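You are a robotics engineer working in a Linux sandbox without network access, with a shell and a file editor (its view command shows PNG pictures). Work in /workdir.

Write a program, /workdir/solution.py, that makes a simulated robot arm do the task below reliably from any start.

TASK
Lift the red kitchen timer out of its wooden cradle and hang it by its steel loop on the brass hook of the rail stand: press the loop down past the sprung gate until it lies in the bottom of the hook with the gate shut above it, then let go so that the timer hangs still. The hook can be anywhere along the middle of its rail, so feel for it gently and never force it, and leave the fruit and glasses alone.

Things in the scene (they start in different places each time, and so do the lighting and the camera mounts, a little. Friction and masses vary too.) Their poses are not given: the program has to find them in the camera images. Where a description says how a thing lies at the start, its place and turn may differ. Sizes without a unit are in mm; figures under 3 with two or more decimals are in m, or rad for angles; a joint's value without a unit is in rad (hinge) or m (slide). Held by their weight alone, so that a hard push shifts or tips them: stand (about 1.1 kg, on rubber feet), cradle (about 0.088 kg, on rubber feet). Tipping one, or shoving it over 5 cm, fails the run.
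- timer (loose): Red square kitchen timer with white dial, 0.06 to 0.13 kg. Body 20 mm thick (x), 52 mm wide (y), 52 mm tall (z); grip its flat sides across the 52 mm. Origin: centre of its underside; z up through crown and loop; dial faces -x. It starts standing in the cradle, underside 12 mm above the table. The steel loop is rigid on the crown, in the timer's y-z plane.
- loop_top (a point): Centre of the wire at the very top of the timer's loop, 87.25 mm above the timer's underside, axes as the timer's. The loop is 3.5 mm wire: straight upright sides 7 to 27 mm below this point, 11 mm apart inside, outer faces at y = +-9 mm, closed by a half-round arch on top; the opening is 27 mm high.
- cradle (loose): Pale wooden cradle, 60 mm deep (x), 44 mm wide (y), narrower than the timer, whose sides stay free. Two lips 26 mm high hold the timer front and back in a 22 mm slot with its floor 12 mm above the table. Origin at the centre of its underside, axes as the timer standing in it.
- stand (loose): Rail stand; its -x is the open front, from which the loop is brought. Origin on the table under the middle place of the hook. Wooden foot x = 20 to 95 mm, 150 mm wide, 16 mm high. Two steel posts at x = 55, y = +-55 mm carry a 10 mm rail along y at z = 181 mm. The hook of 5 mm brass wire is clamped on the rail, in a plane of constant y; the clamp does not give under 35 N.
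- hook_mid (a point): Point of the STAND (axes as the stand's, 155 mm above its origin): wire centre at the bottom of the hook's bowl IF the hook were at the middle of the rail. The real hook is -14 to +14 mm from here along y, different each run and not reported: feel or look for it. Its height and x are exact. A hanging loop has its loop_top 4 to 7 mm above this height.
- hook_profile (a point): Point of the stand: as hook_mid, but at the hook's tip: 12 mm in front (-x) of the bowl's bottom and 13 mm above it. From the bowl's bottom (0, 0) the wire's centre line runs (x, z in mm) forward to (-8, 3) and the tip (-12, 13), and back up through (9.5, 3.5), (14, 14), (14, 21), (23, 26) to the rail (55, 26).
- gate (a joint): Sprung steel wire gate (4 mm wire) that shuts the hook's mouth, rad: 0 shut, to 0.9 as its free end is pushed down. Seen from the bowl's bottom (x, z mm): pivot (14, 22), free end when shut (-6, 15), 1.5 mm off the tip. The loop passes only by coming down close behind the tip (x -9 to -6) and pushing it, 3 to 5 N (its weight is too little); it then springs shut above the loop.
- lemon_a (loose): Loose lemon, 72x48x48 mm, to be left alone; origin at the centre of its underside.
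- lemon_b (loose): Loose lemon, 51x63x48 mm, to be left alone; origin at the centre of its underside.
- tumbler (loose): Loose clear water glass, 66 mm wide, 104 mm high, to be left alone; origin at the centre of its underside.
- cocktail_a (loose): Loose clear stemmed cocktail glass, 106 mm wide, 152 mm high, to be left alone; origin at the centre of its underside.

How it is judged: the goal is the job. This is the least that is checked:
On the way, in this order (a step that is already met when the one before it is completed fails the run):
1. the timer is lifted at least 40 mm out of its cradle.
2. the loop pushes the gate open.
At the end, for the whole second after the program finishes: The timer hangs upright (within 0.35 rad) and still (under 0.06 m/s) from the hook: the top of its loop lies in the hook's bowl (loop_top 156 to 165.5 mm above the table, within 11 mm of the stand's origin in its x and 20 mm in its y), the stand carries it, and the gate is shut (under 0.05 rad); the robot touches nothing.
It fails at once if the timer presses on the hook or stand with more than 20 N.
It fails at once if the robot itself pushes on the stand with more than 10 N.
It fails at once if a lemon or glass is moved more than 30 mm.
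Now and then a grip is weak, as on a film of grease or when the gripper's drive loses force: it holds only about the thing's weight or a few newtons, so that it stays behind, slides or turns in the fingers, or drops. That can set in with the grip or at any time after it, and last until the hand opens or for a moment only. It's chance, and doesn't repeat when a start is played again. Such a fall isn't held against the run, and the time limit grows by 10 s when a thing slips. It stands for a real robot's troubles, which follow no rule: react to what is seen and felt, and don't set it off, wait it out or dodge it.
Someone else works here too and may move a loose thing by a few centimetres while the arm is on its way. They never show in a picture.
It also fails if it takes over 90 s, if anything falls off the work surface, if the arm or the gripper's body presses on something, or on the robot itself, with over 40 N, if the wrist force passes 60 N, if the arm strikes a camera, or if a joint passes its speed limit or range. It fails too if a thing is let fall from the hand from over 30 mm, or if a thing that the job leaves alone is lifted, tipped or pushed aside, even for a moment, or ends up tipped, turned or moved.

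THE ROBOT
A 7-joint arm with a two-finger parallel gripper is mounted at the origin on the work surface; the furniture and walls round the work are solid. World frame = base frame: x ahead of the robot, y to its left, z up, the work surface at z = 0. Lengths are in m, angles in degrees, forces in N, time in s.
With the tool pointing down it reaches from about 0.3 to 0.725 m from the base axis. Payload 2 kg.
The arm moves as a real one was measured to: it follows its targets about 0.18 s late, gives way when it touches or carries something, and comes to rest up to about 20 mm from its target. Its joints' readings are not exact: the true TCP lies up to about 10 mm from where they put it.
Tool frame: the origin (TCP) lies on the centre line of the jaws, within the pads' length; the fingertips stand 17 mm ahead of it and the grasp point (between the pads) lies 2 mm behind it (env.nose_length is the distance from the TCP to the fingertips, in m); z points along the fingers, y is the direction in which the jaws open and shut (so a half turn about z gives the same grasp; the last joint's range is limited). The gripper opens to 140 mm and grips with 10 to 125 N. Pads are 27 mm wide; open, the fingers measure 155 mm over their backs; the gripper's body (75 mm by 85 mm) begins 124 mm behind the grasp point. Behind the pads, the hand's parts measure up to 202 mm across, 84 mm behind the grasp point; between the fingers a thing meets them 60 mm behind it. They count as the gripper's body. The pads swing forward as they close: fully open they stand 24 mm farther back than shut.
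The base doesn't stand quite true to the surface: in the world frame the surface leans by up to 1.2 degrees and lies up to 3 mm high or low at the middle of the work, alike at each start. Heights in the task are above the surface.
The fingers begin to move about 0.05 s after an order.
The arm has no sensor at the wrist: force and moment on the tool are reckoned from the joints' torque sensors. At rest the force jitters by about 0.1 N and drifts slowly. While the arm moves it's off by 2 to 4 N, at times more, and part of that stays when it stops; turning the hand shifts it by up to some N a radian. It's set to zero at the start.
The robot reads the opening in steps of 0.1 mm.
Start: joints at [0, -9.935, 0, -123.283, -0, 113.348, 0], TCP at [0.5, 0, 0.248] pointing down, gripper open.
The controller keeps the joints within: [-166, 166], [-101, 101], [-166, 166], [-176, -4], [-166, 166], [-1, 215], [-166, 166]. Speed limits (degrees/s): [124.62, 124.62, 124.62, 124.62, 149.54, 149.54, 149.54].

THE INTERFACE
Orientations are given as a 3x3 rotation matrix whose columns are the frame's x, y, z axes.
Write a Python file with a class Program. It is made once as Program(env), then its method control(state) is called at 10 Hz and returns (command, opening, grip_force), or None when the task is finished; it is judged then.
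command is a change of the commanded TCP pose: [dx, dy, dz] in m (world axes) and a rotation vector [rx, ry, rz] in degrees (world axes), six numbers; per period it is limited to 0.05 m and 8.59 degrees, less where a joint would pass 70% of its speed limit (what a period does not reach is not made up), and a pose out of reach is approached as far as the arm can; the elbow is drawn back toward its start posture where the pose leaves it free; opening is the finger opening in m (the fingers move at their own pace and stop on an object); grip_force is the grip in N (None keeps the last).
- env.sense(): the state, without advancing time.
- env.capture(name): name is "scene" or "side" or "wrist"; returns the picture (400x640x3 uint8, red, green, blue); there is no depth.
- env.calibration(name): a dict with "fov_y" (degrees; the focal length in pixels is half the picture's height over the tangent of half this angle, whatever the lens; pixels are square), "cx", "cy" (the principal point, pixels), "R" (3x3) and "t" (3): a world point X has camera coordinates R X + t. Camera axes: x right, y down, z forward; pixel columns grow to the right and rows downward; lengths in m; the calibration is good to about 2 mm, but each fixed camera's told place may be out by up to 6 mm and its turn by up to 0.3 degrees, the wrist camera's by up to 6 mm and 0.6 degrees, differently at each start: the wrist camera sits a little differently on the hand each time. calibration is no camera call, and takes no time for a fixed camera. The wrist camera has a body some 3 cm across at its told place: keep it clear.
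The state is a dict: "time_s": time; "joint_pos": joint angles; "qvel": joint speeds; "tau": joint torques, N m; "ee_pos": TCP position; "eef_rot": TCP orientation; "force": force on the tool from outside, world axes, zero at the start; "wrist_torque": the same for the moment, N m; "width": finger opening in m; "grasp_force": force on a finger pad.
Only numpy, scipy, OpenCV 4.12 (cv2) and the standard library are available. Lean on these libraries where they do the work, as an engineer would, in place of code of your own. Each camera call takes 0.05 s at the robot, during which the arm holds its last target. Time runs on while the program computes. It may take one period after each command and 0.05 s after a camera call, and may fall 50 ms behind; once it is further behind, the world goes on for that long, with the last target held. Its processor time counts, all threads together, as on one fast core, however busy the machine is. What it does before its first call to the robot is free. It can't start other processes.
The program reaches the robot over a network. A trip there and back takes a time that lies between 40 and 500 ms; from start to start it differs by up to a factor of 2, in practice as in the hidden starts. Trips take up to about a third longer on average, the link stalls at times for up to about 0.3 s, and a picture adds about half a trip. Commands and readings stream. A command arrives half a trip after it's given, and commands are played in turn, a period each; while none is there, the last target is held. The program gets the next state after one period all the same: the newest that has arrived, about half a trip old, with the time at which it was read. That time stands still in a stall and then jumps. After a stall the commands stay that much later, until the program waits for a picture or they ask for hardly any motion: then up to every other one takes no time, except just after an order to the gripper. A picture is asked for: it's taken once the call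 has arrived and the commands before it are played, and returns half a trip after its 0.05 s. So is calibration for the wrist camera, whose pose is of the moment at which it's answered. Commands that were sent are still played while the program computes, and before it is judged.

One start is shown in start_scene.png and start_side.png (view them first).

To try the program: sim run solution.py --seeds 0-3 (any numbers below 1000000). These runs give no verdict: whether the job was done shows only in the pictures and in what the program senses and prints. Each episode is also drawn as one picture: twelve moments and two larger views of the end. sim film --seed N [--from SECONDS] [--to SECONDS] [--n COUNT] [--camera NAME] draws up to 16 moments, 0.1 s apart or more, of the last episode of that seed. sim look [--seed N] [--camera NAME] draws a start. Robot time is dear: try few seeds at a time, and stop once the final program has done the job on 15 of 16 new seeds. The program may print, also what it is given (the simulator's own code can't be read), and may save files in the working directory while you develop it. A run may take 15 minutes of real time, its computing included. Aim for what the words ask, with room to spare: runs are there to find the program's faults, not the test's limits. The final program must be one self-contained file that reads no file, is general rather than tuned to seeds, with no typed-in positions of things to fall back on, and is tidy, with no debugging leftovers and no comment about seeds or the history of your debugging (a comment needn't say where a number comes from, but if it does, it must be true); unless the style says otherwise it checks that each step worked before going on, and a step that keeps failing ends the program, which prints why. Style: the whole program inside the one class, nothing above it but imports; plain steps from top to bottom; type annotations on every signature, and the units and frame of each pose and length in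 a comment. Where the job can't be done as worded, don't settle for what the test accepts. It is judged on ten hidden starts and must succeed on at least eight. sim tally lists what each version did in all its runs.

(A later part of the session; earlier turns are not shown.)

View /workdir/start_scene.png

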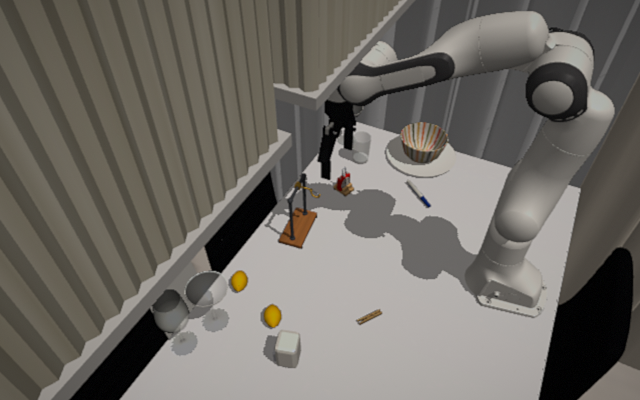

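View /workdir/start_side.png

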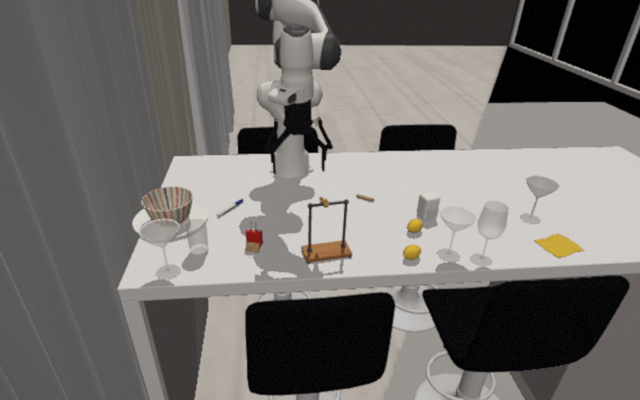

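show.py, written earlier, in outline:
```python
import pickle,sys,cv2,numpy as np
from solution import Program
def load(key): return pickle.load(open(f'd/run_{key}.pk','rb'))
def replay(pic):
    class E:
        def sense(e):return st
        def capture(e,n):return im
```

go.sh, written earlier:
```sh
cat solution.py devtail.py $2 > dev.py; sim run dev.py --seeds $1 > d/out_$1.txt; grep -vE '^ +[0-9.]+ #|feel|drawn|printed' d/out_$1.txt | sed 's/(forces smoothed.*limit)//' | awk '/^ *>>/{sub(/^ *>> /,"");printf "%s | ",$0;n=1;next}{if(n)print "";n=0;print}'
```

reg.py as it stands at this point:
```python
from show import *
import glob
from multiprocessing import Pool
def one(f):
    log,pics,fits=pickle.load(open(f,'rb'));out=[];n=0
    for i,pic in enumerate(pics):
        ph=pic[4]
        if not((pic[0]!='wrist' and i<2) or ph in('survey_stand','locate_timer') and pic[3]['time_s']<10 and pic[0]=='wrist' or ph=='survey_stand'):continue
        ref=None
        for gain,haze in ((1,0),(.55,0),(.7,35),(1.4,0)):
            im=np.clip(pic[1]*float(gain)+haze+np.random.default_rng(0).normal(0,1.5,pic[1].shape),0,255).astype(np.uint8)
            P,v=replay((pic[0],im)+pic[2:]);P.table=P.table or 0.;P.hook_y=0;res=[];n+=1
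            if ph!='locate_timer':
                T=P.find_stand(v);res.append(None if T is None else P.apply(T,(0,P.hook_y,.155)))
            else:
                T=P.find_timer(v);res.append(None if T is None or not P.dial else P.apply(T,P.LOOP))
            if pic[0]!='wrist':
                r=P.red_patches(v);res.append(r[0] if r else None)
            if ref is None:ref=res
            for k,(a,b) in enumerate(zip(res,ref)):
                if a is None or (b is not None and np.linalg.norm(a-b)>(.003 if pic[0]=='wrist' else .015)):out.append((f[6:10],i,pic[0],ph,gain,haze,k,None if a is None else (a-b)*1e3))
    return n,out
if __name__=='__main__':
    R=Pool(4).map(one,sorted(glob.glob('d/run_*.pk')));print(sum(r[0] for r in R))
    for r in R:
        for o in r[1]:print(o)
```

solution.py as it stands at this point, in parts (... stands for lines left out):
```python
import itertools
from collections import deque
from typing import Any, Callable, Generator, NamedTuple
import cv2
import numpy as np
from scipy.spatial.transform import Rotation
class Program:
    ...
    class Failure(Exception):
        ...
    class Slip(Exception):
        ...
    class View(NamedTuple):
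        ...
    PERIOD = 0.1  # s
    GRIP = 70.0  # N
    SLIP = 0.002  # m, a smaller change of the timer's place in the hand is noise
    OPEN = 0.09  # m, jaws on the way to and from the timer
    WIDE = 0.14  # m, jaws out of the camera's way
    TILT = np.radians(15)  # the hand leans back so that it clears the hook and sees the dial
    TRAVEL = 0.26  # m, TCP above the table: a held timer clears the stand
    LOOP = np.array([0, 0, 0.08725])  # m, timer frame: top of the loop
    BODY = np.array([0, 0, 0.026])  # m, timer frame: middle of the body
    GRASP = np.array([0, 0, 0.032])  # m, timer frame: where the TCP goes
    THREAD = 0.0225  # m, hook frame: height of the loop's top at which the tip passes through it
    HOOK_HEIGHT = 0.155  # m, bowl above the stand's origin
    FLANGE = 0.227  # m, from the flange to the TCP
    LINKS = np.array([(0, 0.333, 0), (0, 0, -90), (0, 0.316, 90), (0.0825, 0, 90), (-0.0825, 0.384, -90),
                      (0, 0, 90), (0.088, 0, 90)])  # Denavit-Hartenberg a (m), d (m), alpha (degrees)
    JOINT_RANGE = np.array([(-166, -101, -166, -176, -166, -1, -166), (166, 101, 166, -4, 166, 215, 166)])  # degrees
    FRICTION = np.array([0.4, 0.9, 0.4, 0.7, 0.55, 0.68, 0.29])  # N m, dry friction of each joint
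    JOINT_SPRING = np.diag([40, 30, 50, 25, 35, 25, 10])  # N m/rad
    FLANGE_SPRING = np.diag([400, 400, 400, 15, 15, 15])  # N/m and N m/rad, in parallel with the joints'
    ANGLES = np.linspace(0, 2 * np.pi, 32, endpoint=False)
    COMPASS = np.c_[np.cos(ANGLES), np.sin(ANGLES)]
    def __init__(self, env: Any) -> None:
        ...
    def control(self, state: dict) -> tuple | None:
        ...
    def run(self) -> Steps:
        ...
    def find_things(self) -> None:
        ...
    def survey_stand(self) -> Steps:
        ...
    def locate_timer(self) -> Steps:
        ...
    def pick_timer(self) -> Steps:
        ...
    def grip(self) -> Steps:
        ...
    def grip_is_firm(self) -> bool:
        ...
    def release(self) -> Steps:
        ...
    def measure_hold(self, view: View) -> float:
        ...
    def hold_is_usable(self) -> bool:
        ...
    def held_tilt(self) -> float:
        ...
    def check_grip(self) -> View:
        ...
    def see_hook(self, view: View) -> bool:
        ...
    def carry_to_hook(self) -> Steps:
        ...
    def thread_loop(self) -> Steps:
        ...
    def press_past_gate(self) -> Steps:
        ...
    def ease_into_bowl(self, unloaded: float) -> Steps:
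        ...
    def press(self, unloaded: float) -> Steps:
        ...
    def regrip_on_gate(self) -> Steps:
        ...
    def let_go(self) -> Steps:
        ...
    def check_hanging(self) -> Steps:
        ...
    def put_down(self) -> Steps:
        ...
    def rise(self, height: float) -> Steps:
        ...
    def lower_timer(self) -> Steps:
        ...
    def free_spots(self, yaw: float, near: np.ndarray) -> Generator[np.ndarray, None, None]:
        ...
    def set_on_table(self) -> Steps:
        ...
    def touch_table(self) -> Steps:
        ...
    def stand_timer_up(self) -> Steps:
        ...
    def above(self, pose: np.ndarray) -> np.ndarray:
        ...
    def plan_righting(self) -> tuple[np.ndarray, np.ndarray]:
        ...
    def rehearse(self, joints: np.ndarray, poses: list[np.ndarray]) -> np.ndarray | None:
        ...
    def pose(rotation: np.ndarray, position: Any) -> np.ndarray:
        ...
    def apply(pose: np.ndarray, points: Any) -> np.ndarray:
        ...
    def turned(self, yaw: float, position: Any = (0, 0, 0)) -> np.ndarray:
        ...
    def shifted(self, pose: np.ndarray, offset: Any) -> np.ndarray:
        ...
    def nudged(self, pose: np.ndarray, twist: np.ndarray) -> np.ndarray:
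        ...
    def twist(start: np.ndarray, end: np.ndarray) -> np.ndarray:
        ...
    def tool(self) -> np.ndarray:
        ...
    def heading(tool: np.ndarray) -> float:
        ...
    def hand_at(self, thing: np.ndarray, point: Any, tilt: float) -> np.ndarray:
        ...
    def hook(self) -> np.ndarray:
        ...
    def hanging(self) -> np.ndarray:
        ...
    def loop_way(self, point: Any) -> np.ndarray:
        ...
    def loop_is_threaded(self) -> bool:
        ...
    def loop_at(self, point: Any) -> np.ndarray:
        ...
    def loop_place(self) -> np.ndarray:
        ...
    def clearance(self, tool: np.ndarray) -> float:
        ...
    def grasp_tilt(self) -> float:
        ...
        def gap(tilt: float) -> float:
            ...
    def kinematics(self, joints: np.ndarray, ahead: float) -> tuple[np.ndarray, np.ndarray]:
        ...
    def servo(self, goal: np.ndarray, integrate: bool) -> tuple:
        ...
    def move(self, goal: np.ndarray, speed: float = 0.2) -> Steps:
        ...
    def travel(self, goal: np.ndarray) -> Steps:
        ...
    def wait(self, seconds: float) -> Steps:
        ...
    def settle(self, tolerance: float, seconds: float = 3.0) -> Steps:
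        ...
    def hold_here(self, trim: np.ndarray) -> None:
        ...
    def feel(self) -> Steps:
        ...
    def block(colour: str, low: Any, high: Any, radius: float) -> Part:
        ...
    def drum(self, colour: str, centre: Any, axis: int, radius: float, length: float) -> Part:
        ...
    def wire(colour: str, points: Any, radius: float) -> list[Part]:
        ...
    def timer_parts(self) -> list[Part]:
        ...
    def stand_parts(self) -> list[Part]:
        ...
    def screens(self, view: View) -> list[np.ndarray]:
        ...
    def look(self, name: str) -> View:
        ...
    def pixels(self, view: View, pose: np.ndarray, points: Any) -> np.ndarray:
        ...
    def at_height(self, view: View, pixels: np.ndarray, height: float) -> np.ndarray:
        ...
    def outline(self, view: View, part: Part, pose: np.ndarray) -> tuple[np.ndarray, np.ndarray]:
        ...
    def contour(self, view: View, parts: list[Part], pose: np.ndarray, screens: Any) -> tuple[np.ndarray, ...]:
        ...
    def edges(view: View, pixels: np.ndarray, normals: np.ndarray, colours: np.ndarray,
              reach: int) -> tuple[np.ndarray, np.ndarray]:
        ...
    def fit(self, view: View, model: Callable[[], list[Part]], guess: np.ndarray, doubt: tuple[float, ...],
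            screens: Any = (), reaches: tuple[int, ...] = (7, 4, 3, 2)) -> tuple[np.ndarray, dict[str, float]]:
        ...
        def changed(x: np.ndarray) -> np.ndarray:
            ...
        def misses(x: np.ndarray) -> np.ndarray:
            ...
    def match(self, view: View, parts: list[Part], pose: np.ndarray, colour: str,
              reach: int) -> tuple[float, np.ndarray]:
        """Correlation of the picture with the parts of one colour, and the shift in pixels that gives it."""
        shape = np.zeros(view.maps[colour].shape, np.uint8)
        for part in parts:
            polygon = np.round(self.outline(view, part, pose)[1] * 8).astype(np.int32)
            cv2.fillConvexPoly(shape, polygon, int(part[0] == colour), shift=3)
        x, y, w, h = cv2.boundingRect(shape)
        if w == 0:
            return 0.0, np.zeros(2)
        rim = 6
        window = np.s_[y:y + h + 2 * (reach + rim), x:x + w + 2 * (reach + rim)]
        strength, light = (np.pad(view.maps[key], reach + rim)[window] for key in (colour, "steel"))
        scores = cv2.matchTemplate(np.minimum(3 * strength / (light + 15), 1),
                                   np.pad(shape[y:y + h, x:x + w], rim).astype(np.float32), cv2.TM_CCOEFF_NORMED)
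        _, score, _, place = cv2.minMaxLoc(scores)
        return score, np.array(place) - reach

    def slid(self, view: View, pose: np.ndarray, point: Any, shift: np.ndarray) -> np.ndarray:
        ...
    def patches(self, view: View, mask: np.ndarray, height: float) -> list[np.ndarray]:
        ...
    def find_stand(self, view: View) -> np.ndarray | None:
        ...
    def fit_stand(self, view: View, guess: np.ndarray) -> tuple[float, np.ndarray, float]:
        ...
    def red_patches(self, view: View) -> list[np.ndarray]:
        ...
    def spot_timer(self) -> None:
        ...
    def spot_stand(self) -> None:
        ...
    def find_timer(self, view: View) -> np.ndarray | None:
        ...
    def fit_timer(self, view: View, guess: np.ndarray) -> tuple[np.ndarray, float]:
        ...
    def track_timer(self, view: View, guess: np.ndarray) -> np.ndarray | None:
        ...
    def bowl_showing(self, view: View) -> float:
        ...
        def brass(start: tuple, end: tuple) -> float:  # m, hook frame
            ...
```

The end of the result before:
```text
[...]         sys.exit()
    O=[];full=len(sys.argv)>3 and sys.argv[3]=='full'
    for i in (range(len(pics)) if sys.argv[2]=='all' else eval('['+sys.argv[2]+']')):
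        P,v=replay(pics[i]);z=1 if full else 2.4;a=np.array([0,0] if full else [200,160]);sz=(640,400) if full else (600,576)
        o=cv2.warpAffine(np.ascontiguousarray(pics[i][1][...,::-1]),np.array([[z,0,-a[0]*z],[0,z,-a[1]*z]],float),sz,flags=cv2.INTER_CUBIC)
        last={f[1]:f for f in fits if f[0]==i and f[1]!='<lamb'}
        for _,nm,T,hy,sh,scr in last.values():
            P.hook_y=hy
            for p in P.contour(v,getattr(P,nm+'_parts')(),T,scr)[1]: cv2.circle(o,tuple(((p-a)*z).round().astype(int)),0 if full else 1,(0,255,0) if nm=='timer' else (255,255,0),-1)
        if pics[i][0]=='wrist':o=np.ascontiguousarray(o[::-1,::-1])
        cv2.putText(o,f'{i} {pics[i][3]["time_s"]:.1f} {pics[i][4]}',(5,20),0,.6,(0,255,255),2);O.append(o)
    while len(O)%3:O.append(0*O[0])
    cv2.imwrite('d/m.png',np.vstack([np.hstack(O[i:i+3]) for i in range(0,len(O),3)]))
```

```bash
cd /workdir && cat > t102.py <<'E'
from show import *
import glob
O=[]
log,pics,fits=load('3100')
for i in (1,2):
    P,v=replay(pics[i]);m=v.maps
    a=(m["wood"] > 0.2 * m["steel"] + 5);b=(m["brass"] < 0.27 * m["wood"]);c=m["red"] < 0.6 * m["wood"]
    im=pics[i][1];x,y=((340,229),(322,255))[i-1]
    print(im[y,x],{k:q[y,x] for k,q in m.items()})
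    O.append(np.hstack([im[...,::-1],np.dstack([a,a&b,a&b&c]).astype(np.uint8)*255]))
cv2.imwrite('d/m.png',np.vstack(O))
# foot / timer / lemon colour stats in all recorded runs
for f in sorted(glob.glob('d/run_*.pk')):
    log,pics,fits=pickle.load(open(f,'rb'))
    if len(pics)<5: continue
    at=pics[4][5]; out=[]
    for i in range(4):
        P,v=replay(pics[i]);m=v.maps
        p=P.pixels(v,at['stand'],[(x,y,.016) for x in (.035,.055,.075) for y in (-.03,0,.03)]).round().astype(int).clip(0,(639,399))
        g={k:q[p[:,1],p[:,0]] for k,q in m.items()}
        out.append('%s r/w %.2f b/w %.2f w/s %.2f'%(pics[i][0][:2],np.median(g['red']/(g['wood']+1)),np.median(g['brass']/(g['wood']+1)),np.median(g['wood']/(g['steel']+1))))
    P,v=replay(pics[0]);m=v.maps;r=(m['red']>25)&(m['red']>.7*m['wood'])
    print(f[6:10],out[1:], 'timer r/w',np.percentile((m['red']/(m['wood']+1))[r],[10,50]).round(2).tolist())
E
python3 t102.py
```

View /workdir/d/m.png

```text
[166 130  99] {'red': 3.5153122, 'white': -3.5153122, 'wood': 66.13175, 'brass': 12.155277, 'steel': 131.60143}
[114  75  38] {'red': 1.8788452, 'white': -1.8788452, 'wood': 75.179855, 'brass': 15.459362, 'steel': 75.52303}
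1102 ['wr r/w 0.05 b/w 0.18 w/s 0.83', 'wr r/w 0.04 b/w 0.19 w/s 0.85', 'wr r/w 0.05 b/w 0.18 w/s 0.83'] timer r/w [0.86, 0.94]
1138 ['wr r/w 0.13 b/w 0.12 w/s 0.76', 'wr r/w 0.15 b/w 0.11 w/s 0.75', 'wr r/w 0.12 b/w 0.13 w/s 0.84'] timer r/w [0.87, 0.95]
1279 ['sc r/w 0.20 b/w 0.05 w/s 0.69', 'wr r/w 0.11 b/w 0.13 w/s 0.82', 'wr r/w 0.12 b/w 0.13 w/s 0.83'] timer r/w [0.81, 0.96]
2163 ['wr r/w 0.07 b/w 0.17 w/s 0.83', 'wr r/w 0.06 b/w 0.18 w/s 0.84', 'wr r/w 0.06 b/w 0.18 w/s 0.85'] timer r/w [0.8, 0.96]
2742 ['wr r/w 0.12 b/w 0.13 w/s 0.81', 'wr r/w 0.11 b/w 0.13 w/s 0.82', 'wr r/w 0.12 b/w 0.13 w/s 0.80'] timer r/w [0.82, 0.94]
2853 ['si r/w 0.08 b/w 0.16 w/s 0.73', 'wr r/w 0.09 b/w 0.15 w/s 0.82', 'wr r/w 0.11 b/w 0.14 w/s 0.82'] timer r/w [0.77, 0.93]
2869 ['si r/w 0.13 b/w 0.12 w/s 0.56', 'wr r/w 0.07 b/w 0.17 w/s 0.82', 'wr r/w 0.05 b/w 0.19 w/s 0.81'] timer r/w [0.82, 0.95]
3055 ['si r/w 0.06 b/w 0.17 w/s 0.78', 'wr r/w 0.08 b/w 0.16 w/s 0.79', 'wr r/w 0.08 b/w 0.16 w/s 0.80'] timer r/w [0.8, 0.92]
3544 ['wr r/w 0.22 b/w 0.05 w/s 0.70', 'wr r/w 0.20 b/w 0.07 w/s 0.71', 'wr r/w 0.37 b/w 0.00 w/s 0.00'] timer r/w [0.85, 0.93]
3771 ['wr r/w 0.04 b/w 0.19 w/s 0.81', 'wr r/w 0.04 b/w 0.19 w/s 0.81', 'wr r/w 0.04 b/w 0.19 w/s 0.80'] timer r/w [0.81, 0.93]
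5839 ['si r/w 0.04 b/w 0.19 w/s 0.74', 'wr r/w 0.07 b/w 0.17 w/s 0.80', 'wr r/w 0.09 b/w 0.15 w/s 0.79'] timer r/w [0.81, 0.95]
5918 ['si r/w 0.00 b/w 0.00 w/s 0.00', 'wr r/w 0.07 b/w 0.17 w/s 0.82', 'wr r/w 0.05 b/w 0.18 w/s 0.84'] timer r/w [0.85, 0.93]
5934 ['si r/w 0.02 b/w 0.21 w/s 0.74', 'wr r/w 0.03 b/w 0.20 w/s 0.83', 'wr r/w 0.05 b/w 0.19 w/s 0.82'] timer r/w [0.81, 0.94]
5995 ['sc r/w 0.17 b/w 0.09 w/s 0.84', 'wr r/w 0.12 b/w 0.13 w/s 0.89', 'wr r/w 0.12 b/w 0.13 w/s 0.91'] timer r/w [0.88, 0.98]
6074 ['wr r/w 0.09 b/w 0.16 w/s 0.92', 'wr r/w 0.09 b/w 0.15 w/s 0.91', 'wr r/w 0.11 b/w 0.14 w/s 0.90'] timer r/w [0.82, 0.93]
6103 ['si r/w 0.08 b/w 0.02 w/s 0.11', 'wr r/w 0.14 b/w 0.11 w/s 0.82', 'wr r/w 0.14 b/w 0.11 w/s 0.83'] timer r/w [0.81, 0.93]
6277 ['si r/w 0.03 b/w 0.20 w/s 0.73', 'wr r/w 0.10 b/w 0.15 w/s 0.85', 'wr r/w 0.10 b/w 0.14 w/s 0.85'] timer r/w [0.78, 0.92]
6484 ['si r/w 0.24 b/w 0.04 w/s 0.48', 'wr r/w 0.18 b/w 0.08 w/s 0.86', 'wr r/w 0.17 b/w 0.09 w/s 0.85'] timer r/w [0.85, 0.96]
6640 ['si r/w 0.08 b/w 0.16 w/s 0.75', 'wr r/w 0.17 b/w 0.09 w/s 0.67', 'wr r/w 0.17 b/w 0.09 w/s 0.67'] timer r/w [0.81, 0.92]
6781 ['si r/w 0.09 b/w 0.15 w/s 0.78', 'wr r/w 0.15 b/w 0.10 w/s 0.38', 'wr r/w 0.16 b/w 0.09 w/s 0.43'] timer r/w [0.81, 0.94]
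7194 ['sc r/w 0.04 b/w 0.19 w/s 1.02', 'wr r/w 0.11 b/w 0.14 w/s 0.69', 'wr r/w 0.13 b/w 0.12 w/s 0.66'] timer r/w [0.87, 0.95]
7235 ['si r/w 0.08 b/w 0.16 w/s 0.80', 'wr r/w 0.07 b/w 0.17 w/s 0.87', 'wr r/w 0.07 b/w 0.16 w/s 0.86'] timer r/w [0.83, 0.92]
7560 ['si r/w 0.07 b/w 0.17 w/s 0.78', 'wr r/w 0.17 b/w 0.09 w/s 0.68', 'si r/w 0.08 b/w 0.16 w/s 0.77'] timer r/w [0.85, 0.93]
7629 ['si r/w 0.07 b/w 0.00 w/s 0.07', 'wr r/w 0.18 b/w 0.08 w/s 0.66', 'wr r/w 0.17 b/w 0.09 w/s 0.67'] timer r/w [0.82, 0.92]
7810 ['si r/w 0.02 b/w 0.20 w/s 0.75', 'wr r/w 0.06 b/w 0.17 w/s 0.82', 'wr r/w 0.04 b/w 0.19 w/s 0.81'] timer r/w [0.82, 0.92]
7936 ['wr r/w 0.07 b/w 0.17 w/s 0.86', 'wr r/w 0.09 b/w 0.15 w/s 0.82', 'wr r/w 0.09 b/w 0.15 w/s 0.82'] timer r/w [0.83, 0.93]
8057 ['si r/w 0.10 b/w 0.13 w/s 0.76', 'wr r/w 0.17 b/w 0.09 w/s 0.69', 'wr r/w 0.15 b/w 0.10 w/s 0.70'] timer r/w [0.86, 0.94]
```

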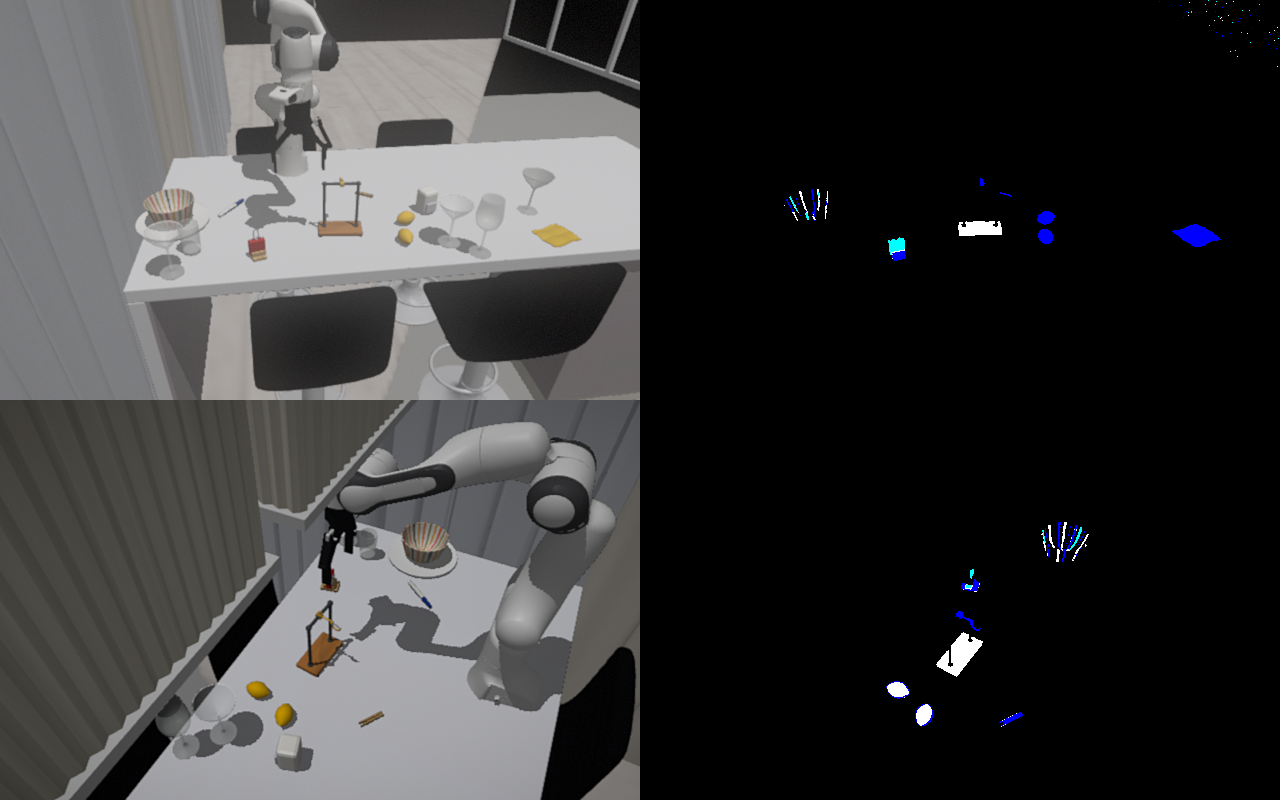

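```bash
cd /workdir && cat > t102.py <<'E'
from show import *
log,pics,fits=load('3100')
O=[]
for i in (1,2):
    P,v=replay(pics[i]);maps=v.maps;foot=P.stand_parts()[:1]
    wood = (maps["wood"] > 0.2 * maps["steel"] + 5) & (maps["brass"] < 0.27 * maps["wood"])
    pl=P.patches(v, wood & (maps["red"] < 0.6 * maps["wood"]), P.table + 0.012);print(np.array(pl)*1e3)
    place=pl[0]
    for yaw in range(-42,43,6):
        g=P.turned(np.radians(yaw), (*place[:2], P.table)) @ P.turned(0, (-0.0575, 0, 0))
        print(yaw,P.match(v,foot,g,'wood',45))
    O.append(np.minimum(3*maps['wood']/(maps['steel']+15),1)*255)
cv2.imwrite('d/m.png',np.hstack(O))
E
python3 t102.py
```

View /workdir/d/m.png

```text
[[486.9 128.5  12. ]]
-42 (0.708558976650238, array([-1, -1]))
-36 (0.7384317517280579, array([-1, -1]))
-30 (1.0, array([-41,  26]))
-24 (1.0, array([-31,  24]))
-18 (1.0, array([-31,  24]))
-12 (0.8833730816841125, array([ 0, -1]))
-6 (0.9773683547973633, array([-22,  26]))
0 (1.0, array([-17,  23]))
6 (1.0, array([-42,  25]))
12 (0.7935073971748352, array([ 0, -1]))
18 (1.0, array([-41,  26]))
24 (0.7232251763343811, array([ 0, -1]))
30 (0.6877170205116272, array([ 0, -1]))
36 (0.65774005651474, array([ 0, -1]))
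42 (0.602319061756134, array([ 0, -2]))
[[480.6 143.5  12. ]
 [473.  369.1  12. ]
 [578.6 334.2  12. ]]
-42 (0.5857372283935547, array([ 1, -1]))
-36 (0.6320292353630066, array([ 0, -1]))
-30 (0.6805128455162048, array([ 0, -1]))
-24 (0.7334067225456238, array([ 0, -1]))
-18 (0.7924810647964478, array([ 0, -1]))
-12 (0.8604379892349243, array([ 0, -1]))
-6 (0.9022456407546997, array([ 0, -1]))
0 (0.8586251139640808, array([ 0, -1]))
6 (0.7844727039337158, array([ 0, -1]))
12 (0.7000886797904968, array([ 0, -1]))
18 (0.9562461972236633, array([42, 24]))
24 (0.6681376695632935, array([41, 24]))
30 (0.6761452555656433, array([41, 19]))
36 (1.0, array([42, 24]))
42 (0.460863322019577, array([44, 24]))
[ WARN:0@0.195] global loadsave.cpp:1063 imwrite_ Unsupported depth image for selected encoder is fallbacked to CV_8U.
```

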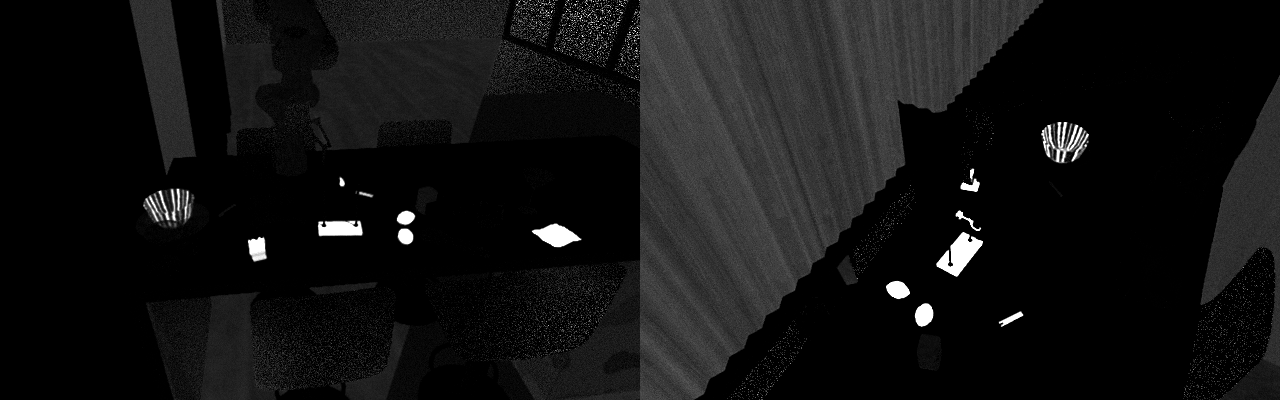

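```bash
cd /workdir && python3 - <<'E'
s=open('solution.py').read()
a="""        scores = cv2.matchTemplate(np.minimum(3 * strength / (light + 15), 1),
                                   np.pad(shape[y:y + h, x:x + w], rim).astype(np.float32), cv2.TM_CCOEFF_NORMED)
"""
b="""        likeness = np.minimum(3 * strength / (light + 15), 1)
        likeness[::2, ::2] += 0.05  # a faint grain, as the correlation with a blank area is 0/0
        template = np.pad(shape[y:y + h, x:x + w], rim).astype(np.float32)
        scores = cv2.matchTemplate(likeness, template, cv2.TM_CCOEFF_NORMED)
"""
assert a in s
open('solution.py','w').write(s.replace(a,b))
E
python3 t102.py 2>/dev/null | head -18; time python3 reg.py; cat reg2.py; python3 reg2.py
```

```text
[[486.9 128.5  12. ]]
-42 (0.7078732848167419, array([ 0, -1]))
-36 (0.7375487685203552, array([-1, -1]))
-30 (0.7681634426116943, array([ 0, -1]))
-24 (0.7986447215080261, array([ 0, -1]))
-18 (0.8415159583091736, array([ 0, -1]))
-12 (0.8824580907821655, array([ 0, -1]))
-6 (0.9027910232543945, array([ 0, -1]))
0 (0.882879376411438, array([ 0, -1]))
6 (0.8387017846107483, array([ 0, -1]))
12 (0.7926488518714905, array([ 0, -1]))
18 (0.7563703656196594, array([ 0, -1]))
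24 (0.7225303053855896, array([ 0, -1]))
30 (0.6867051124572754, array([ 0, -1]))
36 (0.656636118888855, array([ 0, -1]))
42 (0.6014865040779114, array([ 0, -2]))
[[480.6 143.5  12. ]
 [473.  369.1  12. ]
544
('3055', 12, 'wrist', 'survey_stand', 1, 0, 0, None)
('3055', 12, 'wrist', 'survey_stand', 0.55, 0, 0, None)
('3055', 12, 'wrist', 'survey_stand', 0.7, 35, 0, None)
('3055', 12, 'wrist', 'survey_stand', 1.4, 0, 0, None)
('5918', 12, 'wrist', 'survey_stand', 1, 0, 0, None)
('5918', 12, 'wrist', 'survey_stand', 0.55, 0, 0, None)
('5918', 12, 'wrist', 'survey_stand', 0.7, 35, 0, None)
('5918', 12, 'wrist', 'survey_stand', 1.4, 0, 0, None)
from show import *
import glob
for f in sorted(glob.glob('d/run_*')):
    log,pics,fits=pickle.load(open(f,'rb'));r=[]
    for i,pic in enumerate(pics):
        F=[x for x in fits if x[0]==i and x[1]=='stand']
        if F and len(F[0][5]):
            P,v=replay(pic);T,sh=P.fit(v,P.stand_parts,P.stand,(.003,.004,.008,.0003),P.screens(v))
            P,v=replay(pic);bad=P.fit(v,P.stand_parts,P.shifted(P.stand,(.013,.005,0)),(.003,.004,.008,.0003),P.screens(v))
            e=np.linalg.norm(P.apply(bad[0],(0,0,.155))-P.apply(T,(0,0,.155)))*1e3
            r.append('%.2f(%.2f %.2f %.0f)'%(sh.get('brass',0),bad[1].get('brass',0),bad[1].get('wood',0),e))
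    if pics[-1][4]=='check_hanging':
        P,v=replay(pics[-1]);_,_,P.stand,P.hook_y,_,_=[x for x in fits if x[1]=='stand'][-1];r.append('bowl %.2f'%P.bowl_showing(v))
    print(f[6:10],*r)
1102 0.93(0.87 0.96 3) 0.91(0.02 0.55 12) 0.98(0.05 0.88 7) 0.79(0.15 0.74 14) 0.88(0.12 0.64 13)
1138 0.63(0.12 0.78 8) 0.84(0.05 0.90 8) 0.90(0.12 0.95 7) 0.83(0.00 0.95 7) 0.89(0.14 0.76 13) bowl 0.28
1279 0.71(0.39 0.00 14) 0.83(0.58 0.78 7) 0.80(0.65 0.58 8) 0.91(0.32 0.32 14) 0.98(0.55 0.42 12) 0.96(0.65 0.41 15) bowl 0.79
2163 0.78(0.55 0.33 10) 0.94(0.56 0.49 9) 0.95(0.45 0.75 10) 0.97(0.71 0.81 10) 0.94(0.59 0.86 10) bowl 0.57
2742 0.98(0.00 0.00 13) 0.97(0.10 0.05 16) 0.99(0.10 0.19 14) 0.99(0.03 0.14 14) 0.99(0.05 0.15 14) bowl 0.70
2853 0.89(0.35 0.93 6) 0.93(0.06 0.68 12) 0.97(0.01 0.82 10) 0.97(0.00 0.95 7) 0.97(0.10 0.81 12) bowl 0.34
2869 0.54(0.26 0.76 7) 0.68(0.46 0.38 14) 0.96(0.14 0.85 10) 0.89(0.59 0.57 11) 0.88(0.02 0.56 13) bowl 0.36
3055 0.00(0.00 0.34 10) 0.68(0.00 0.73 10) 0.95(0.34 0.63 11) 0.96(0.24 0.96 6) 0.93(0.14 0.96 8) 0.97(0.18 0.85 15) bowl 0.56
3100
3544 0.89(0.06 0.84 10) 0.87(0.61 0.60 7) 0.87(0.08 0.89 7) 0.91(0.00 0.89 7) 0.90(0.35 0.90 8) bowl 0.34
3771 0.95(0.78 0.78 3) 0.91(0.51 0.30 15) 0.91(0.29 0.60 16) 0.91(0.58 0.44 16) 0.97(0.56 0.46 16) bowl 0.46
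5839
5918 0.00(0.00 0.41 12) 0.70(0.16 0.76 12) 0.72(0.51 0.77 7) 0.81(0.24 0.50 10) 0.67(0.51 0.56 8) 0.79(0.48 0.53 8) bowl 0.34
5934 0.89(0.00 0.75 10) 0.80(0.07 0.66 6) 0.91(0.19 0.20 14) 0.85(0.26 0.21 14) 0.87(0.27 0.07 17) bowl 0.41
5995 0.66(0.62 0.30 7) 0.62(0.43 0.65 6) 0.92(0.62 0.95 6) 0.66(0.59 0.75 7) 0.88(0.21 0.59 7) bowl 0.43
6074 0.73(0.00 0.85 9) 0.89(0.02 0.65 9) 0.94(0.05 0.65 10) 0.97(0.19 0.83 13) 0.95(0.19 0.62 10) bowl 0.56
6103
6277 0.79(0.42 0.15 11) 0.76(0.50 0.55 10) 0.89(0.05 0.94 7) 0.88(0.21 0.65 11) 0.90(0.06 0.81 7) 0.91(0.24 0.63 10) bowl 0.49
6484 0.74(0.02 0.75 10) 0.81(0.29 0.56 9) 0.93(0.11 0.88 6) 0.89(0.06 0.93 7) 0.84(0.28 0.63 12) 0.87(0.58 0.72 7) bowl 0.56
6640 0.65(0.34 0.00 17) 0.60(0.54 0.57 7) 0.67(0.00 0.59 13) 0.82(0.08 0.96 6) 0.72(0.28 0.92 8) 0.81(0.49 0.96 7) bowl 0.48
6781 0.80(0.40 0.00 12) 0.91(0.63 0.67 8) 0.93(0.55 0.48 7) 0.98(0.67 0.47 14) 0.97(0.47 0.47 7) bowl 0.53
7194 0.81(0.63 0.12 9) 0.91(0.67 0.85 8) 0.96(0.58 0.96 7) 0.95(0.65 0.94 7) 0.88(0.51 0.96 7) bowl 0.29
7235 0.77(0.76 0.87 9) 0.89(0.50 0.93 7) 0.93(0.66 0.64 6) 0.77(0.53 0.59 7) 0.91(0.68 0.31 11) 0.93(0.40 0.56 7) bowl 0.36
7560 0.90(0.65 0.00 10) 0.85(0.52 0.91 7) 0.96(0.58 0.96 7) 0.84(0.58 0.93 7) 0.69(0.46 0.96 8)
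7629 0.91(0.76 0.00 10) 0.93(0.52 0.65 7) 0.96(0.43 0.32 11) 0.80(0.47 0.57 18) 0.95(0.65 0.38 13) 0.98(0.58 0.47 13) bowl 1.92
7810
7936 0.84(0.34 0.76 8) 0.75(0.09 0.77 7) 0.80(0.27 0.42 11) 0.88(0.04 0.92 6) 0.88(0.33 0.79 7) 0.92(0.09 0.89 7) bowl 0.32
8057 0.94(0.94 0.88 2) 0.96(0.03 0.65 13) 0.98(0.03 0.72 16) 0.98(0.00 0.63 17) 1.00(0.13 0.51 11) bowl 0.26

real	0m17.278s
user	1m3.151s
sys	0m0.904s
```

```bash
cd /workdir && grep -h -A75 'KEY 3055' d/out_*.txt | grep -E '#1[1-5]|>>' | cut -c1-170; python3 show.py 3055 12,13,14 full
```

View /workdir/d/m.png

```text
    >> 0.6 survey_stand
    >> 3.8 locate_timer
    >> 6.1 pick_timer
    >> 10.4 grip
    >> 14.3 carry_to_hook
    >> 16.4 survey_stand
      18.7 #11 stand [ 541.  -183.3  171.4] [  0.2  -0.  -10.6] hy -11.8 br0.85 st0.91 wo0.99 [ 55.   12.1 163.7] w49.4 g70
      18.7 #11 stand [ 541.  -183.3  171.4] [  0.2  -0.  -10.6] hy -11.8 br0.85 st0.91 wo0.99 [ 55.   12.1 163.7] w49.4 g70
      18.7 #11 stand [ 541.  -183.3  171.4] [  0.2  -0.  -10.6] hy -11.8 br0.85 st0.91 wo0.99 [ 55.   12.1 163.7] w49.4 g70
      18.7 #11 stand [ 541.  -183.3  171.4] [  0.2  -0.  -10.6] hy -11.8 br0.84 st0.91 wo0.99 [ 55.   12.1 163.7] w49.4 g70
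      21.0 #12 timer [ 14.5  -2.  -50.9] [180.  -15.6   0.6] hy -11.8 re0.95 st0.87 wh0.86 [-67.5   1.5  43.4] w49.4 g70
      21.0 #12 stand [ 543.2 -186.1  171.7] [  0.2  -0.  -10.2] hy -12.0 br0.68 st0.33 wo1.00 [-67.4   1.7  43.3] w49.4 g70
    >> 21.0 thread_loop
      23.7 #13 timer [ 14.6  -2.  -50.6] [-180.   -15.8    0.5] hy -12.0 re0.95 st0.81 wh0.88 [-23.7   0.6  21.9] w49.4 g70
      23.7 #13 stand [ 541.  -184.9  171.3] [  0.1   0.3 -10.3] hy -11.9 br0.95 wo1.00 [-23.5   0.6  21.7] w49.4 g70
      25.8 #14 timer [ 14.5  -2.  -50.7] [-179.9  -15.5    0.4] hy -11.9 re0.95 st0.80 wh1.00 [-5.9 -0.2 23.1] w49.4 g70
      25.8 #14 stand [ 541.  -184.7  171. ] [  0.1   0.3 -10.3] hy -11.9 br0.96 st1.00 wo1.00 [-6.1 -0.3 23.1] w49.4 g70
    >> 25.8 press_past_gate
    >> 25.8 feel
    >> 26.1 press
      29.9 #15 timer [ 14.4  -2.  -50.8] [-180.   -15.5    0.5] hy -11.9 re0.95 st0.81 wh0.98 [-2.9  0.5  4.3] w49.4 g70
      29.9 #15 stand [ 540.7 -184.8  171.2] [  0.1   0.3 -10.3] hy -11.9 br0.93 wo1.00 [-3.   0.5  4.4] w49.4 g70
    >> 29.9 ease_into_bowl
    >> 30.8 feel
    >> 31.3 let_go
    >> 34.1 check_hanging
    >> 0.7 survey_stand
```

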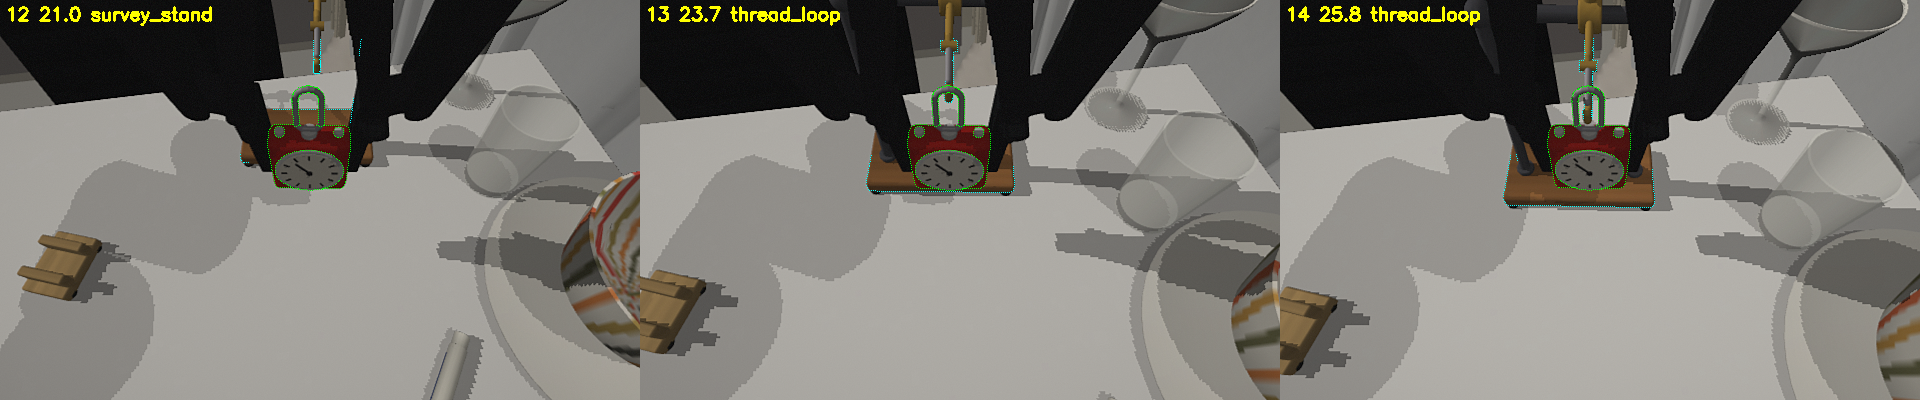

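```bash
cd /workdir && sim run solution.py --seeds 102 | grep -v printed; sim run solution.py --seeds 104-107 | grep -v printed
```

```text
seed 102: ran (39.25 s, 0.52 s of it while the program computed)
  peaks (forces smoothed over 0.04 s; joint_speed as a share of its limit): {'wrist_N': 3.73, 'joint_speed': 0.41}; upsets: ['stand was moved 26 mm at 1.5 s']
    The timer hangs on the hook.
seed 102 drawn, picture: /workdir/pics/film_44_102.png
1 run
seed 104: ran (34.43 s, 0.49 s of it while the program computed)
  peaks (forces smoothed over 0.04 s; joint_speed as a share of its limit): {'wrist_N': 4.01, 'joint_speed': 0.42}
    The timer hangs on the hook.
seed 105: ran (36.58 s, 0.44 s of it while the program computed)
  peaks (forces smoothed over 0.04 s; joint_speed as a share of its limit): {'wrist_N': 4.27, 'joint_speed': 0.44}; upsets: ['stand was moved 29 mm at 3.1 s']
    The timer hangs on the hook.
seed 106: ran (35.75 s, 0.42 s of it while the program computed)
  peaks (forces smoothed over 0.04 s; joint_speed as a share of its limit): {'wrist_N': 4.85, 'joint_speed': 0.46}
    The timer hangs on the hook.
seed 107: ran (37.33 s, 0.43 s of it while the program computed)
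  peaks (forces smoothed over 0.04 s; joint_speed as a share of its limit): {'wrist_N': 4.46, 'joint_speed': 0.46}
    The timer hangs on the hook.
seed 104 drawn, picture: /workdir/pics/film_48_104.png
seed 105 drawn, picture: /workdir/pics/film_48_105.png
seed 106 drawn, picture: /workdir/pics/film_48_106.png
seed 107 drawn, picture: /workdir/pics/film_48_107.png
4 run
```

```bash
cd /workdir && sim run solution.py --seeds 108-111 | grep -vE 'printed|drawn'
```

View /workdir/pics/film_48_105.png

```text
seed 108: ran (32.61 s, 0.53 s of it while the program computed)
  peaks (forces smoothed over 0.04 s; joint_speed as a share of its limit): {'wrist_N': 4.9, 'joint_speed': 0.44}; upsets: ['stand was moved 27 mm at 1.1 s']
    The timer hangs on the hook.
seed 109: ran (45.08 s, 0.47 s of it while the program computed)
  peaks (forces smoothed over 0.04 s; joint_speed as a share of its limit): {'wrist_N': 19.57, 'joint_speed': 0.45}
    Stopped: the loop does not go over the hook's tip
seed 110: ran (34.53 s, 0.44 s of it while the program computed)
  peaks (forces smoothed over 0.04 s; joint_speed as a share of its limit): {'wrist_N': 5.45, 'joint_speed': 0.49}
    The timer hangs on the hook.
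seed 111: ran (35.27 s, 0.53 s of it while the program computed)
  peaks (forces smoothed over 0.04 s; joint_speed as a share of its limit): {'wrist_N': 4.29, 'joint_speed': 0.44}
    The timer hangs on the hook.
4 run
```

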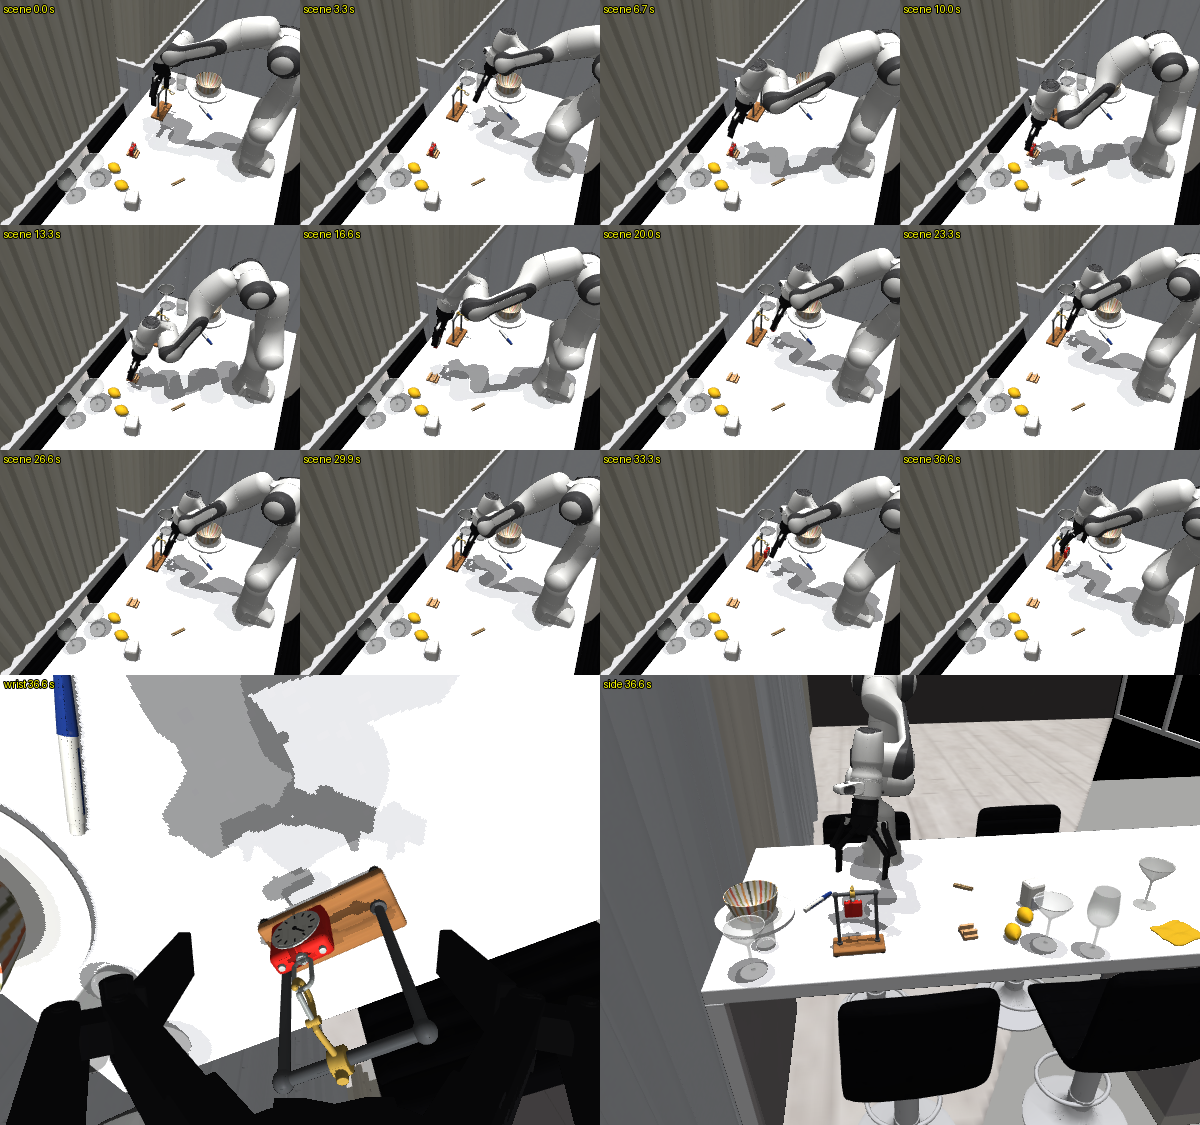

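```bash
cd /workdir && sh go.sh 109; cat d/out_109.txt | cut -c1-190; ls -t pics | head -8
```

```text
seed 109: ran (45.15 s, 0.59 s of it while the program computed)
  peaks : {'wrist_N': 19.67, 'joint_speed': 0.45}
    KEY 7379
0.6 survey_stand | 3.9 locate_timer | 7.4 pick_timer | 12.2 grip | 15.8 carry_to_hook | 19.6 thread_loop | 
    Stopped: the loop does not go over the hook's tip
1 run
seed 109: ran (45.15 s, 0.59 s of it while the program computed)
  peaks (forces smoothed over 0.04 s; joint_speed as a share of its limit): {'wrist_N': 19.67, 'joint_speed': 0.45}
  printed:
    KEY 7379
      0.6 #1 stand [ 517.8 -256.4  140.7] [-0.  -0.3 -6. ] hy -8.9 br0.71 st0.96 wo0.98  w140.0 g0
      0.6 #1 stand [ 522.3 -255.5  143.7] [-0.  -0.1 -6.1] hy -8.8 br0.75 st0.96 wo0.97  w140.0 g0
      0.6 #1 stand [ 526.6 -254.5  146.4] [-0.   0.  -6.2] hy -8.7 br0.75 st0.96 wo0.93  w140.0 g0
      0.6 #1 stand [ 530.8 -253.7  149.1] [-0.1  0.1 -6.2] hy -8.6 br0.75 st0.97 wo0.95  w140.0 g0
    >> 0.6 survey_stand
      2.8 #2 stand [ 542.8 -251.8  166.2] [ 0.1  0.7 -7.6] hy -8.4 br0.82 st0.99 wo1.00  w140.0 g0
      2.8 #2 stand [ 542.8 -251.7  166.2] [ 0.1  0.7 -7.6] hy -8.3 br0.83 st0.99 wo0.99  w140.0 g0
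      2.8 #2 stand [ 542.8 -251.7  166.2] [ 0.1  0.7 -7.6] hy -8.3 br0.83 st0.99 wo0.99  w140.0 g0
      2.8 #2 stand [ 542.8 -251.7  166.2] [ 0.1  0.7 -7.6] hy -8.3 br0.83 st0.99 wo0.99  w140.0 g0
      3.9 #3 stand [ 541.6 -254.3  166.7] [ 0.1  0.6 -7.7] hy -8.3 br0.87 st0.94 wo1.00  w140.0 g0
      3.9 #3 stand [ 541.6 -254.3  166.7] [ 0.1  0.6 -7.7] hy -8.3 br0.87 st0.94 wo1.00  w140.0 g0
      3.9 #3 stand [ 541.6 -254.3  166.7] [ 0.1  0.6 -7.7] hy -8.3 br0.87 st0.94 wo1.00  w140.0 g0
      3.9 #3 stand [ 541.6 -254.2  166.7] [ 0.1  0.6 -7.7] hy -8.3 br0.87 st0.94 wo1.00  w140.0 g0
    >> 3.9 locate_timer
      7.4 #4 timer [580.6  60.3 109.2] [ -0.1   0.4 -26.1] hy -8.3 re0.82 st0.81 wh0.75  w90.0 g0
    >> 7.4 pick_timer
      9.6 #5 timer [582.2  60.2 109. ] [  0.2   0.6 -26.3] hy -8.3 re0.82 st0.92 wh0.76  w90.0 g0
      12.2 #6 timer [581.8  59.8 109.3] [  0.4   0.7 -26.2] hy -8.3 re0.80 st0.95 wh0.77  w90.0 g0
    >> 12.2 grip
      13.5 #7 timer [ 14.4  -6.5 -51.9] [-179.4  -16.2    0.1] hy -8.3 re0.82 st0.91 wh0.80 [ -1.8 316.6 -57.8] w49.7 g71
      14.2 #8 timer [ 14.4  -6.5 -51.9] [-179.5  -16.3    0.1] hy -8.3 re0.95 st0.93 wh0.86 [  2.3 323.6 -51.4] w49.7 g71
      15.8 #9 timer [ 14.4  -6.5 -52. ] [-179.5  -16.3    0.2] hy -8.3 re0.95 st0.92 wh0.85 [  2.3 321.9  -0.8] w49.7 g71
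    >> 15.8 carry_to_hook
      19.6 #10 timer [ 14.3  -6.6 -52.1] [-179.5  -16.2    0.2] hy -8.3 re0.94 st0.83 wh0.86 [-68.5  -0.1  45.8] w49.7 g70
      19.6 #10 stand [ 544.8 -254.6  167.4] [ 0.2  0.6 -7.5] hy -8.4 br0.86 st0.30 wo0.85 [-68.6   0.1  45.9] w49.7 g70
    >> 19.6 thread_loop
      24.4 #11 timer [ 14.4  -6.7 -52. ] [-179.5  -16.2    0.2] hy -8.4 re0.95 st0.85 wh0.99 [-20.   -0.7  32.5] w49.8 g72
      24.4 #11 stand [ 542.1 -253.   165.5] [ 0.1  0.9 -7.7] hy -8.3 br0.97 st0.21 wo0.99 [-19.8  -0.7  32.4] w49.8 g72
      28.3 #12 timer [ 14.4  -6.7 -52. ] [-179.5  -16.2    0.1] hy -8.3 re0.94 st0.84 wh0.99 [-18.5  -1.4  34. ] w49.8 g72
      28.3 #12 stand [ 542.8 -252.1  165.3] [ 0.   1.1 -7.6] hy -8.3 br0.89 st0.10 wo0.99 [-18.5  -1.4  34. ] w49.8 g72
      32.1 #13 timer [ 14.4  -6.7 -52. ] [-179.5  -16.1    0.1] hy -8.3 re0.94 st0.83 wh0.99 [-20.7  -0.5  34.3] w49.8 g72
      32.1 #13 stand [ 543.3 -252.3  164.8] [ 0.1  1.2 -7.6] hy -8.3 br0.97 st0.21 wo0.99 [-20.7  -0.5  34.2] w49.8 g72
      36.0 #14 timer [ 14.4  -6.7 -52. ] [-179.5  -16.1    0.1] hy -8.3 re0.94 st0.82 wh0.99 [-21.3  -0.4  34.7] w49.8 g72
      36.0 #14 stand [ 543.5 -252.4  164.7] [ 0.1  1.2 -7.5] hy -8.3 br0.96 st0.29 wo0.99 [-21.3  -0.4  34.7] w49.8 g72
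      39.8 #15 timer [ 14.4  -6.7 -51.9] [-179.5  -16.2    0.1] hy -8.3 re0.95 st0.85 wh0.98 [-21.9  -0.4  34.8] w49.8 g72
      39.8 #15 stand [ 543.5 -252.3  164.6] [ 0.1  1.2 -7.6] hy -8.3 br0.96 st0.21 wo0.99 [-21.8  -0.4  34.8] w49.8 g72
      43.7 #16 timer [ 14.4  -6.7 -52. ] [-179.5  -16.1    0.1] hy -8.3 re0.94 st0.82 wh0.99 [-21.8  -0.3  34.9] w49.8 g72
      43.7 #16 stand [ 543.5 -252.3  164.6] [ 0.1  1.2 -7.6] hy -8.3 br0.97 st0.20 wo0.99 [-21.9  -0.4  35. ] w49.8 g72
    Stopped: the loop does not go over the hook's tip
seed 109 drawn, picture: /workdir/pics/film_53_109.png
1 run
film_53_109.png
film_52_111.png
film_52_110.png
film_52_109.png
film_52_108.png
film_48_107.png
film_48_106.png
film_48_105.png
```

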